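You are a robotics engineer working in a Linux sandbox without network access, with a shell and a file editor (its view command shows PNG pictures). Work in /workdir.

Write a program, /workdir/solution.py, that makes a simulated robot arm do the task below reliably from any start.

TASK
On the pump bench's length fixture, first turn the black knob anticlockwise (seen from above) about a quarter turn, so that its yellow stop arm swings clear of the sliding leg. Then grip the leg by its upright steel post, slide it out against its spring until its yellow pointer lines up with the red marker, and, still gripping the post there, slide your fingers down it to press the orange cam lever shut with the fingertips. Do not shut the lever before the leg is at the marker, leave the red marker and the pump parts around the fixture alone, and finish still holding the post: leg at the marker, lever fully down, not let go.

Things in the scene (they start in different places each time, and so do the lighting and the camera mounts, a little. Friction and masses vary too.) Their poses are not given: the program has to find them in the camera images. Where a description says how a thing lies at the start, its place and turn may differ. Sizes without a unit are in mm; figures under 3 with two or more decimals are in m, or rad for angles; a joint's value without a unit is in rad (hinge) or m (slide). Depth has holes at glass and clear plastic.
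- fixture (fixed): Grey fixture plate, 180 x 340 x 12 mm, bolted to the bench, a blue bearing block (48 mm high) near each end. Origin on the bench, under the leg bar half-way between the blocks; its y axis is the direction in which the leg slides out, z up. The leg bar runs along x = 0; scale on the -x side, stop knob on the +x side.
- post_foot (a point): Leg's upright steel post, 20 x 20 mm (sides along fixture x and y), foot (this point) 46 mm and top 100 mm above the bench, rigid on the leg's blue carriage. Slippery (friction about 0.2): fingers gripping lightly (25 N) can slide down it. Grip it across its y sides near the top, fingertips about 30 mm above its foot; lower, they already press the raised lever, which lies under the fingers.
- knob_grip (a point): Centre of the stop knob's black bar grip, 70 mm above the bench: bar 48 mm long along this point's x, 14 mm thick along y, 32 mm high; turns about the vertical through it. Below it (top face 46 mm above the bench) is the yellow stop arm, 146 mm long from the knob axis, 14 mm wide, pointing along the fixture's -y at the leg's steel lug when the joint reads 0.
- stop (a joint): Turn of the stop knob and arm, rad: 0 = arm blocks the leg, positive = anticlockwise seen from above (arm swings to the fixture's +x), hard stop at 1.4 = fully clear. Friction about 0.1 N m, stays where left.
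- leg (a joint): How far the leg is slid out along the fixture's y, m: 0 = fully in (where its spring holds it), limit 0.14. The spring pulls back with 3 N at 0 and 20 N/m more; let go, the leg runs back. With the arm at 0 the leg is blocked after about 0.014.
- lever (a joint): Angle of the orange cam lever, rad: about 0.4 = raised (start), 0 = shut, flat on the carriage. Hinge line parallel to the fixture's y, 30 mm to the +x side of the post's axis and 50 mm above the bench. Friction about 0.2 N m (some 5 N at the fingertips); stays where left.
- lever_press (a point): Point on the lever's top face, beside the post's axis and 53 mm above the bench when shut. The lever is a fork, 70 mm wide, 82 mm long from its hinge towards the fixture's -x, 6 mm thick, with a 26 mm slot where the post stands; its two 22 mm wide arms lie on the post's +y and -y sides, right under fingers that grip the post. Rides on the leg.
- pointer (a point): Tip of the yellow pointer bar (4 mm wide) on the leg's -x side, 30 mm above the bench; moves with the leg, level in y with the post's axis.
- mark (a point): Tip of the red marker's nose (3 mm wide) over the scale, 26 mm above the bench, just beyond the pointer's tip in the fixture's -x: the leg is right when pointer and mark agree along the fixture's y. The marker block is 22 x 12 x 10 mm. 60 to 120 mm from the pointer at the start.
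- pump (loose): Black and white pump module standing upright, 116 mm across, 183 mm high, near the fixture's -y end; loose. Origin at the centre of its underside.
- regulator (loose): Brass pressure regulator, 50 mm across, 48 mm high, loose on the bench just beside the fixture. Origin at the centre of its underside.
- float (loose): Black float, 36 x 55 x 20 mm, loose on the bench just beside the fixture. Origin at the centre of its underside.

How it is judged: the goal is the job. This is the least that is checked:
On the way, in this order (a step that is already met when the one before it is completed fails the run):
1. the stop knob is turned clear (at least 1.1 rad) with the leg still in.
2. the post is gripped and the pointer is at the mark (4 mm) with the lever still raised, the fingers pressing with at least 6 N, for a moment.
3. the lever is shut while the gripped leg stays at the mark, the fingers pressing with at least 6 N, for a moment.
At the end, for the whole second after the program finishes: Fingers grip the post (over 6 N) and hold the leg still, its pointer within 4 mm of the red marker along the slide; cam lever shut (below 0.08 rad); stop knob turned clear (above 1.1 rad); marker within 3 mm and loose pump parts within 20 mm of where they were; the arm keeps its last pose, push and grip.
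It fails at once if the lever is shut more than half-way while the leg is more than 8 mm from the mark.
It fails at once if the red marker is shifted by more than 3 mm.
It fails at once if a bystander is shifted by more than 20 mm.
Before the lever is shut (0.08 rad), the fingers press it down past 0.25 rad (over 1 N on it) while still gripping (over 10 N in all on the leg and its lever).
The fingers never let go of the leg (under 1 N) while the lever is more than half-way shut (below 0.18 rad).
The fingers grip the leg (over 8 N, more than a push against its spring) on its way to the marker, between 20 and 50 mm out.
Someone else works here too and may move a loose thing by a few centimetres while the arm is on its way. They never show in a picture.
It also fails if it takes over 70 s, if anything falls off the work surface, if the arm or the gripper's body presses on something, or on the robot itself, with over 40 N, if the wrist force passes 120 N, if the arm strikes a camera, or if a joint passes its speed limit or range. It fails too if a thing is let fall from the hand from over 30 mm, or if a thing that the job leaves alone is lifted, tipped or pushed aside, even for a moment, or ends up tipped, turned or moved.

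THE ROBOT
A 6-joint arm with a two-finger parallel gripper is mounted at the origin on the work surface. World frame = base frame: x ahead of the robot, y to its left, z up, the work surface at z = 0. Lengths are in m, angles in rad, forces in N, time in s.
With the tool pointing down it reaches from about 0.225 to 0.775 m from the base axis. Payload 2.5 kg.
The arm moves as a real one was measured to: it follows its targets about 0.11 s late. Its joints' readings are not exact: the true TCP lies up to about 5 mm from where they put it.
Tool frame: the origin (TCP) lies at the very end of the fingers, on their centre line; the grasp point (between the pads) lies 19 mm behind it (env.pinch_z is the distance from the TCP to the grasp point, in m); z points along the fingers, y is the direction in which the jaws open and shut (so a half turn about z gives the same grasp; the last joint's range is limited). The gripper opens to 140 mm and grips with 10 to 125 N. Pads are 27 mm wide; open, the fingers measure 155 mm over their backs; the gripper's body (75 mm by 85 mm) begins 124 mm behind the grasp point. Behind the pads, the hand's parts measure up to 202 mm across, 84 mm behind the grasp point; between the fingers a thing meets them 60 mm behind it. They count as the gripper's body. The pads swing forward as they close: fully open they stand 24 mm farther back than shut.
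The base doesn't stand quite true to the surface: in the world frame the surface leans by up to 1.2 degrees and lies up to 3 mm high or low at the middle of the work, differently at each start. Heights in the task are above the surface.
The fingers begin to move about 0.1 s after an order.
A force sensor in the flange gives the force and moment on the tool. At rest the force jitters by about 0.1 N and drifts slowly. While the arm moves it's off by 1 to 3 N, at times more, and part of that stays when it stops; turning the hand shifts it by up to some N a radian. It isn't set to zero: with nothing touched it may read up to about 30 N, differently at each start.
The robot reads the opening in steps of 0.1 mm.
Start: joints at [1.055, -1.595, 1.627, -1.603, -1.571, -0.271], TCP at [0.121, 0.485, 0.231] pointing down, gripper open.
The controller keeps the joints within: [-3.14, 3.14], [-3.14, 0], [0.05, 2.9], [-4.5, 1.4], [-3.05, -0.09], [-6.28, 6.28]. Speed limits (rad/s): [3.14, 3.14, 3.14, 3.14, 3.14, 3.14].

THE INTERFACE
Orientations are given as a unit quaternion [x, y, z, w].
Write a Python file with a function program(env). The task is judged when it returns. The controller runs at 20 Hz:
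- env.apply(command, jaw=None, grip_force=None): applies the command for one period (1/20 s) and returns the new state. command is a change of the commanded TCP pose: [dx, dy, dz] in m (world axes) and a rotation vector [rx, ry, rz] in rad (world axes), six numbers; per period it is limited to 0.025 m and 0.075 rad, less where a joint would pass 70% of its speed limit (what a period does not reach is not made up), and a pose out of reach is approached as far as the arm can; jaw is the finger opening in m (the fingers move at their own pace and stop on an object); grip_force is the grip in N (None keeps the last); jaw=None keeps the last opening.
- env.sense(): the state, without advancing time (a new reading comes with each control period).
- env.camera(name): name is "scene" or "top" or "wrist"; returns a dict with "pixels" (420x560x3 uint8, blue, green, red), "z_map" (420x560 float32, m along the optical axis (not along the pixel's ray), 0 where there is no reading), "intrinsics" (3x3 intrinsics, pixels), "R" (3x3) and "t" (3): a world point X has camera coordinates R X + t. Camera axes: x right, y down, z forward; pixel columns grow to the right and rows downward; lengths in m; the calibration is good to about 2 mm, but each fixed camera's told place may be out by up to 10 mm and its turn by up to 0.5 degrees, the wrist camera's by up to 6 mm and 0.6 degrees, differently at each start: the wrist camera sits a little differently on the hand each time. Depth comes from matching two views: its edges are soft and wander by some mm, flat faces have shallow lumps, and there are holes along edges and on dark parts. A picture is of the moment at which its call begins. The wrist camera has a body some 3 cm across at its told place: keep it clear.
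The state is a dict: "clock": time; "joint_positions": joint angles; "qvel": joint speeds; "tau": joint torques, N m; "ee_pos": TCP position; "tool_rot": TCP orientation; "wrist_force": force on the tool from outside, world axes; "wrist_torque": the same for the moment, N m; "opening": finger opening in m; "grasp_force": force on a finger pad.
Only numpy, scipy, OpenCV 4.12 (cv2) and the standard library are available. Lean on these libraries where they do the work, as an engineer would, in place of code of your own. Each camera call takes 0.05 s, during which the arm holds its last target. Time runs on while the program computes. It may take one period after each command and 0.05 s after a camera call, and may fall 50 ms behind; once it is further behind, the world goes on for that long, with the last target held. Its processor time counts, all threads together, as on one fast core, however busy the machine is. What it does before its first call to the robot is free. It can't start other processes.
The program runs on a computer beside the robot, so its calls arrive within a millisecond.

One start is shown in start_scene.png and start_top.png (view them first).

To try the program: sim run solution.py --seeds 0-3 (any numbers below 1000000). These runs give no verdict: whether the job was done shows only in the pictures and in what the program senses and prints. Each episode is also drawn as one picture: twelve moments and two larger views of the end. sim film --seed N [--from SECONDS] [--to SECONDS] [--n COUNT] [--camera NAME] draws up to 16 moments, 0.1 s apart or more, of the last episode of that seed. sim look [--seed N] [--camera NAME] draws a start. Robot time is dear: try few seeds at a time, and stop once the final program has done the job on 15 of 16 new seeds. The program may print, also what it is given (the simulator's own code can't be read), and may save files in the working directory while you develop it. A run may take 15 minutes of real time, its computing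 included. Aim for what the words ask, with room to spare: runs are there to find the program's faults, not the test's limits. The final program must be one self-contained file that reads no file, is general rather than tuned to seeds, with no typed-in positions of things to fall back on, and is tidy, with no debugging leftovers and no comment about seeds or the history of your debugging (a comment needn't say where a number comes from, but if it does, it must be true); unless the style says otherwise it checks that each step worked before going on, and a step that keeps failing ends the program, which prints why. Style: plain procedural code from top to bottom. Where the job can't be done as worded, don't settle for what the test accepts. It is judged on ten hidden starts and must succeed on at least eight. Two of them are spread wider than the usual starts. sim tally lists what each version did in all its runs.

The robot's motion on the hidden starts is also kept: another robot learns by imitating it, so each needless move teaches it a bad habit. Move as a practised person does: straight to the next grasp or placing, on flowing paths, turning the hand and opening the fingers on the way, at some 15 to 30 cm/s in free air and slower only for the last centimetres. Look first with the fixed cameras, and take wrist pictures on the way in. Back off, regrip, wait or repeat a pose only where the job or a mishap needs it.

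View /workdir/start_scene.png

View /workdir/start_top.png

```bash
cd /workdir; ls -la; sim --help; sim run --help; nproc
```

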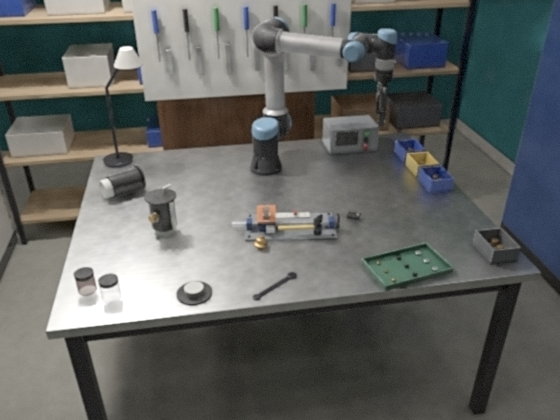

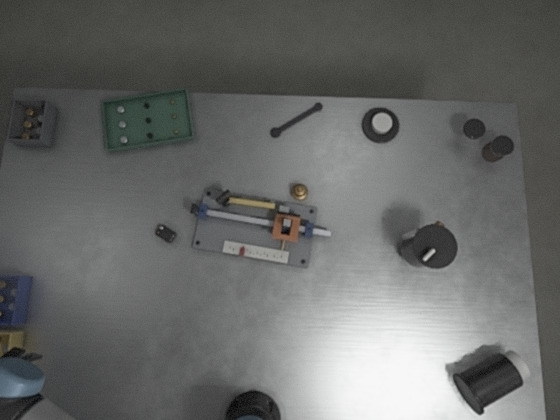

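```text
total 600
drwxr-xr-x  3 agent agent   4096 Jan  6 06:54 .
drwxr-xr-x 23 root  root    4096 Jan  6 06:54 ..
drwxr-xr-x  2 agent agent   4096 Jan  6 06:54 pics
-rw-r--r--  1 agent agent 311289 Jan  1  1970 start_scene.png
-rw-r--r--  1 agent agent 288844 Jan  1  1970 start_top.png
usage: sim [-h] {run,look,film,tally} ...

positional arguments:
  {run,look,film,tally}

options:
  -h, --help            show this help message and exit
usage: sim run [-h] [--seeds SEEDS] [--film] program

positional arguments:
  program

options:
  -h, --help     show this help message and exit
  --seeds SEEDS
  --film
4
```

```bash
cd /workdir; mkdir -p dev; cat > dev/dump.py <<'E'
import pickle, numpy as np, time
def program(env):
    d={n:env.camera(n) for n in ("top","scene","wrist")}
    d['s']=env.sense()
    print(d['s'], env.pinch_z, [a for a in dir(env) if not a.startswith('_')])
    for n in ("top","scene","wrist"):
        c=d[n]; print(n,c['intrinsics'],c['R'],-c['R'].T@c['t'])
    pickle.dump(d,open('/workdir/dev/start_%d.pkl'%(time.time()*1000%1e9),'wb'))
E
sim run dev/dump.py --seeds 0-3; ls dev pics; sim look --help
```

```text
seed 0: ran (1.45 s)
  peaks (forces smoothed over 0.04 s; joint_speed as a share of its limit): {'wrist_N': 0.02, 'joint_speed': 0.0}
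  printed:
    {'clock': 0.15, 'joint_positions': array([ 1.054728, -1.5945  ,  1.6272  , -1.603476, -1.570824, -0.271308]), 'qvel': array([-1.56075376e-03, -4.55564559e-04, -9.33297081e-04,  9.26846111e-05,
           -2.19909645e-04, -1.26952872e-04]), 'tau': array([ 1.36262803e-02, -2.28679801e+01, -2.37216374e+01, -2.62774923e+00,
            9.34147922e-03,  1.83113304e-02]), 'ee_pos': array([0.12116649, 0.48509481, 0.23119646]), 'tool_rot': array([ 7.88138250e-01,  6.15498253e-01, -4.11120500e-06,  1.66686596e-05]), 'wrist_force': array([  7.33712922,  14.05296556, -23.3966059 ]), 'wrist_torque': array([ 0.35393369, -0.43200293, -0.16376134]), 'grasp_force': 0.0, 'opening': 0.139956} 0.0188 ['PlanningError', 'apply', 'camera', 'pinch_z', 'sense']
    top [[408.12350524   0.         279.30565121]
     [  0.         408.12350524 208.18287205]
     [  0.           0.           1.        ]] [[-0.02766304 -0.99952451 -0.01362006]
     [-0.97629058  0.02994132 -0.21438334]
     [ 0.21468921  0.00736664 -0.97665464]] [ 0.33547309 -0.05900288  1.19016527]
    scene [[541.83360911   0.         282.79754213]
     [  0.         541.83360911 216.36391319]
     [  0.           0.           1.        ]] [[ 0.16062246  0.98683726  0.01877897]
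     [ 0.52946811 -0.07009076 -0.84542936]
     [-0.83298496  0.14573781 -0.53375701]] [ 2.22326456 -0.31837295  1.14188687]
    wrist [[417.30111284   0.         273.34319847]
     [  0.         417.30111284 203.6270695 ]
     [  0.           0.           1.        ]] [[ 9.70085762e-01 -2.42762112e-01 -4.13674743e-04]
     [-2.35483291e-01 -9.41410768e-01  2.41440232e-01]
     [-5.90019783e-02 -2.34120318e-01 -9.70415603e-01]] [0.15349624 0.56124613 0.45483418]
seed 1: ran (1.45 s)
  peaks (forces smoothed over 0.04 s; joint_speed as a share of its limit): {'wrist_N': 0.03, 'joint_speed': 0.0}
  printed:
    {'clock': 0.15, 'joint_positions': array([ 1.05468 , -1.594536,  1.6272  , -1.6035  , -1.570812, -0.271284]), 'qvel': array([-2.61887736e-04, -3.51761344e-05,  5.05036105e-04, -2.10148352e-03,
           -5.62230352e-04,  9.71708781e-05]), 'tau': array([-4.52362624e-01, -2.20331843e+01, -2.37359620e+01, -2.65502753e+00,
           -1.25602547e-02, -1.86791312e-02]), 'ee_pos': array([0.12118905, 0.48509607, 0.2312162 ]), 'tool_rot': array([ 7.88160407e-01,  6.15469879e-01,  2.13259098e-05, -3.29713641e-07]), 'wrist_force': array([  2.15124561, -13.49204021,  -6.01087144]), 'wrist_torque': array([-0.15589773,  0.03360083, -0.12820902]), 'grasp_force': 0.0, 'opening': 0.139956} 0.0188 ['PlanningError', 'apply', 'camera', 'pinch_z', 'sense']
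    top [[408.12350524   0.         279.30565121]
     [  0.         408.12350524 208.18287205]
     [  0.           0.           1.        ]] [[-0.03933361 -0.99917034 -0.01055905]
     [-0.97757854  0.040667   -0.20660684]
     [ 0.20686483  0.00219571 -0.97836707]] [ 0.33261252 -0.03234746  1.20944486]
    scene [[541.83360911   0.         282.79754213]
     [  0.         541.83360911 216.36391319]
     [  0.           0.           1.        ]] [[ 0.17257225  0.9849771   0.00624002]
     [ 0.50654864 -0.0833128  -0.85817682]
     [-0.84476464  0.15125838 -0.51331629]] [ 2.24537655 -0.32469506  1.07323423]
    wrist [[417.30111284   0.         273.34319847]
     [  0.         417.30111284 203.6270695 ]
     [  0.           0.           1.        ]] [[ 9.70085775e-01 -2.42762062e-01 -4.13777053e-04]
     [-2.35483236e-01 -9.41410852e-01  2.41439958e-01]
     [-5.90019963e-02 -2.34120031e-01 -9.70415672e-01]] [0.15349488 0.56124662 0.45483817]
seed 2: ran (1.45 s)
  peaks (forces smoothed over 0.04 s; joint_speed as a share of its limit): {'wrist_N': 0.02, 'joint_speed': 0.0}
  printed:
    {'clock': 0.15, 'joint_positions': array([ 1.05474 , -1.594524,  1.627236, -1.603536, -1.570788, -0.271308]), 'qvel': array([ 3.45226629e-03, -3.06066523e-05, -2.08752376e-03,  1.50700776e-03,
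            1.04055623e-03,  1.08594789e-03]), 'tau': array([ 1.01332444e-01, -2.30275876e+01, -2.37386187e+01, -2.61848306e+00,
            8.12402047e-03,  1.25028506e-04]), 'ee_pos': array([0.12115294, 0.48510772, 0.23119632]), 'tool_rot': array([ 7.88134557e-01,  6.15502981e-01,  1.11990721e-05, -9.13051106e-06]), 'wrist_force': array([ -0.66517175,  -4.92979973, -19.9821244 ]), 'wrist_torque': array([ 0.14103259,  0.26305424, -0.06489657]), 'grasp_force': 0.0, 'opening': 0.139956} 0.0188 ['PlanningError', 'apply', 'camera', 'pinch_z', 'sense']
    top [[408.12350524   0.         279.30565121]
     [  0.         408.12350524 208.18287205]
     [  0.           0.           1.        ]] [[-0.10082449 -0.99482356 -0.01266899]
     [-0.96945544  0.10109922 -0.22346162]
     [ 0.22358571 -0.01024838 -0.97463039]] [ 0.32327234 -0.03548179  1.2139182 ]
    scene [[541.83360911   0.         282.79754213]
     [  0.         541.83360911 216.36391319]
     [  0.           0.           1.        ]] [[ 0.1620734   0.98677577 -0.00240591]
     [ 0.52942066 -0.08901193 -0.84367686]
     [-0.83273404  0.13546384 -0.53684595]] [ 2.23691885 -0.31188087  1.12621771]
    wrist [[417.30111284   0.         273.34319847]
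     [  0.         417.30111284 203.6270695 ]
     [  0.           0.           1.        ]] [[ 9.70085758e-01 -2.42762130e-01 -4.13786742e-04]
     [-2.35483292e-01 -9.41410807e-01  2.41440080e-01]
     [-5.90020514e-02 -2.34120143e-01 -9.70415641e-01]] [0.15348899 0.56124284 0.45484106]
seed 3: ran (1.45 s)
  peaks (forces smoothed over 0.04 s; joint_speed as a share of its limit): {'wrist_N': 0.03, 'joint_speed': 0.0}
  printed:
    {'clock': 0.15, 'joint_positions': array([ 1.05474 , -1.59444 ,  1.627212, -1.603536, -1.5708  , -0.271344]), 'qvel': array([-0.00078797, -0.00085116, -0.00067757, -0.00012651,  0.00093682,
            0.00093701]), 'tau': array([ 5.81622702e-01, -2.30566253e+01, -2.36725147e+01, -2.61537362e+00,
            2.69355827e-02,  2.34065368e-03]), 'ee_pos': array([0.12116358, 0.48511812, 0.23116766]), 'tool_rot': array([ 7.88123478e-01,  6.15517168e-01, -1.42380784e-05,  7.86801439e-06]), 'wrist_force': array([6.70841838, 0.02707311, 0.67082571]), 'wrist_torque': array([ 0.00593519, -0.0885767 , -0.06507678]), 'grasp_force': 0.0, 'opening': 0.139956} 0.0188 ['PlanningError', 'apply', 'camera', 'pinch_z', 'sense']
    top [[408.12350524   0.         279.30565121]
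     [  0.         408.12350524 208.18287205]
     [  0.           0.           1.        ]] [[ 0.02328489 -0.99968889 -0.00894129]
     [-0.97780997 -0.02091091 -0.20844759]
     [ 0.20819576  0.01359656 -0.97799267]] [ 0.31605743 -0.0421538   1.20809964]
    scene [[541.83360911   0.         282.79754213]
     [  0.         541.83360911 216.36391319]
     [  0.           0.           1.        ]] [[ 0.15875648  0.98731682  0.00136984]
     [ 0.54746692 -0.08687565 -0.83230559]
     [-0.8216303   0.13288385 -0.55431537]] [ 2.21876291 -0.31736505  1.15521644]
    wrist [[417.30111284   0.         273.34319847]
     [  0.         417.30111284 203.6270695 ]
     [  0.           0.           1.        ]] [[ 9.70085785e-01 -2.42762022e-01 -4.13643877e-04]
     [-2.35483218e-01 -9.41410815e-01  2.41440118e-01]
     [-5.90019000e-02 -2.34120220e-01 -9.70415632e-01]] [0.15349395 0.56124526 0.45483687]
4 run
dev:
dump.py
start_218517469.pkl
start_218517483.pkl
start_218517492.pkl
start_218517511.pkl

pics:
usage: sim look [-h] [--seed SEED] [--camera CAMERA]

options:
  -h, --help       show this help message and exit
  --seed SEED
  --camera CAMERA
```

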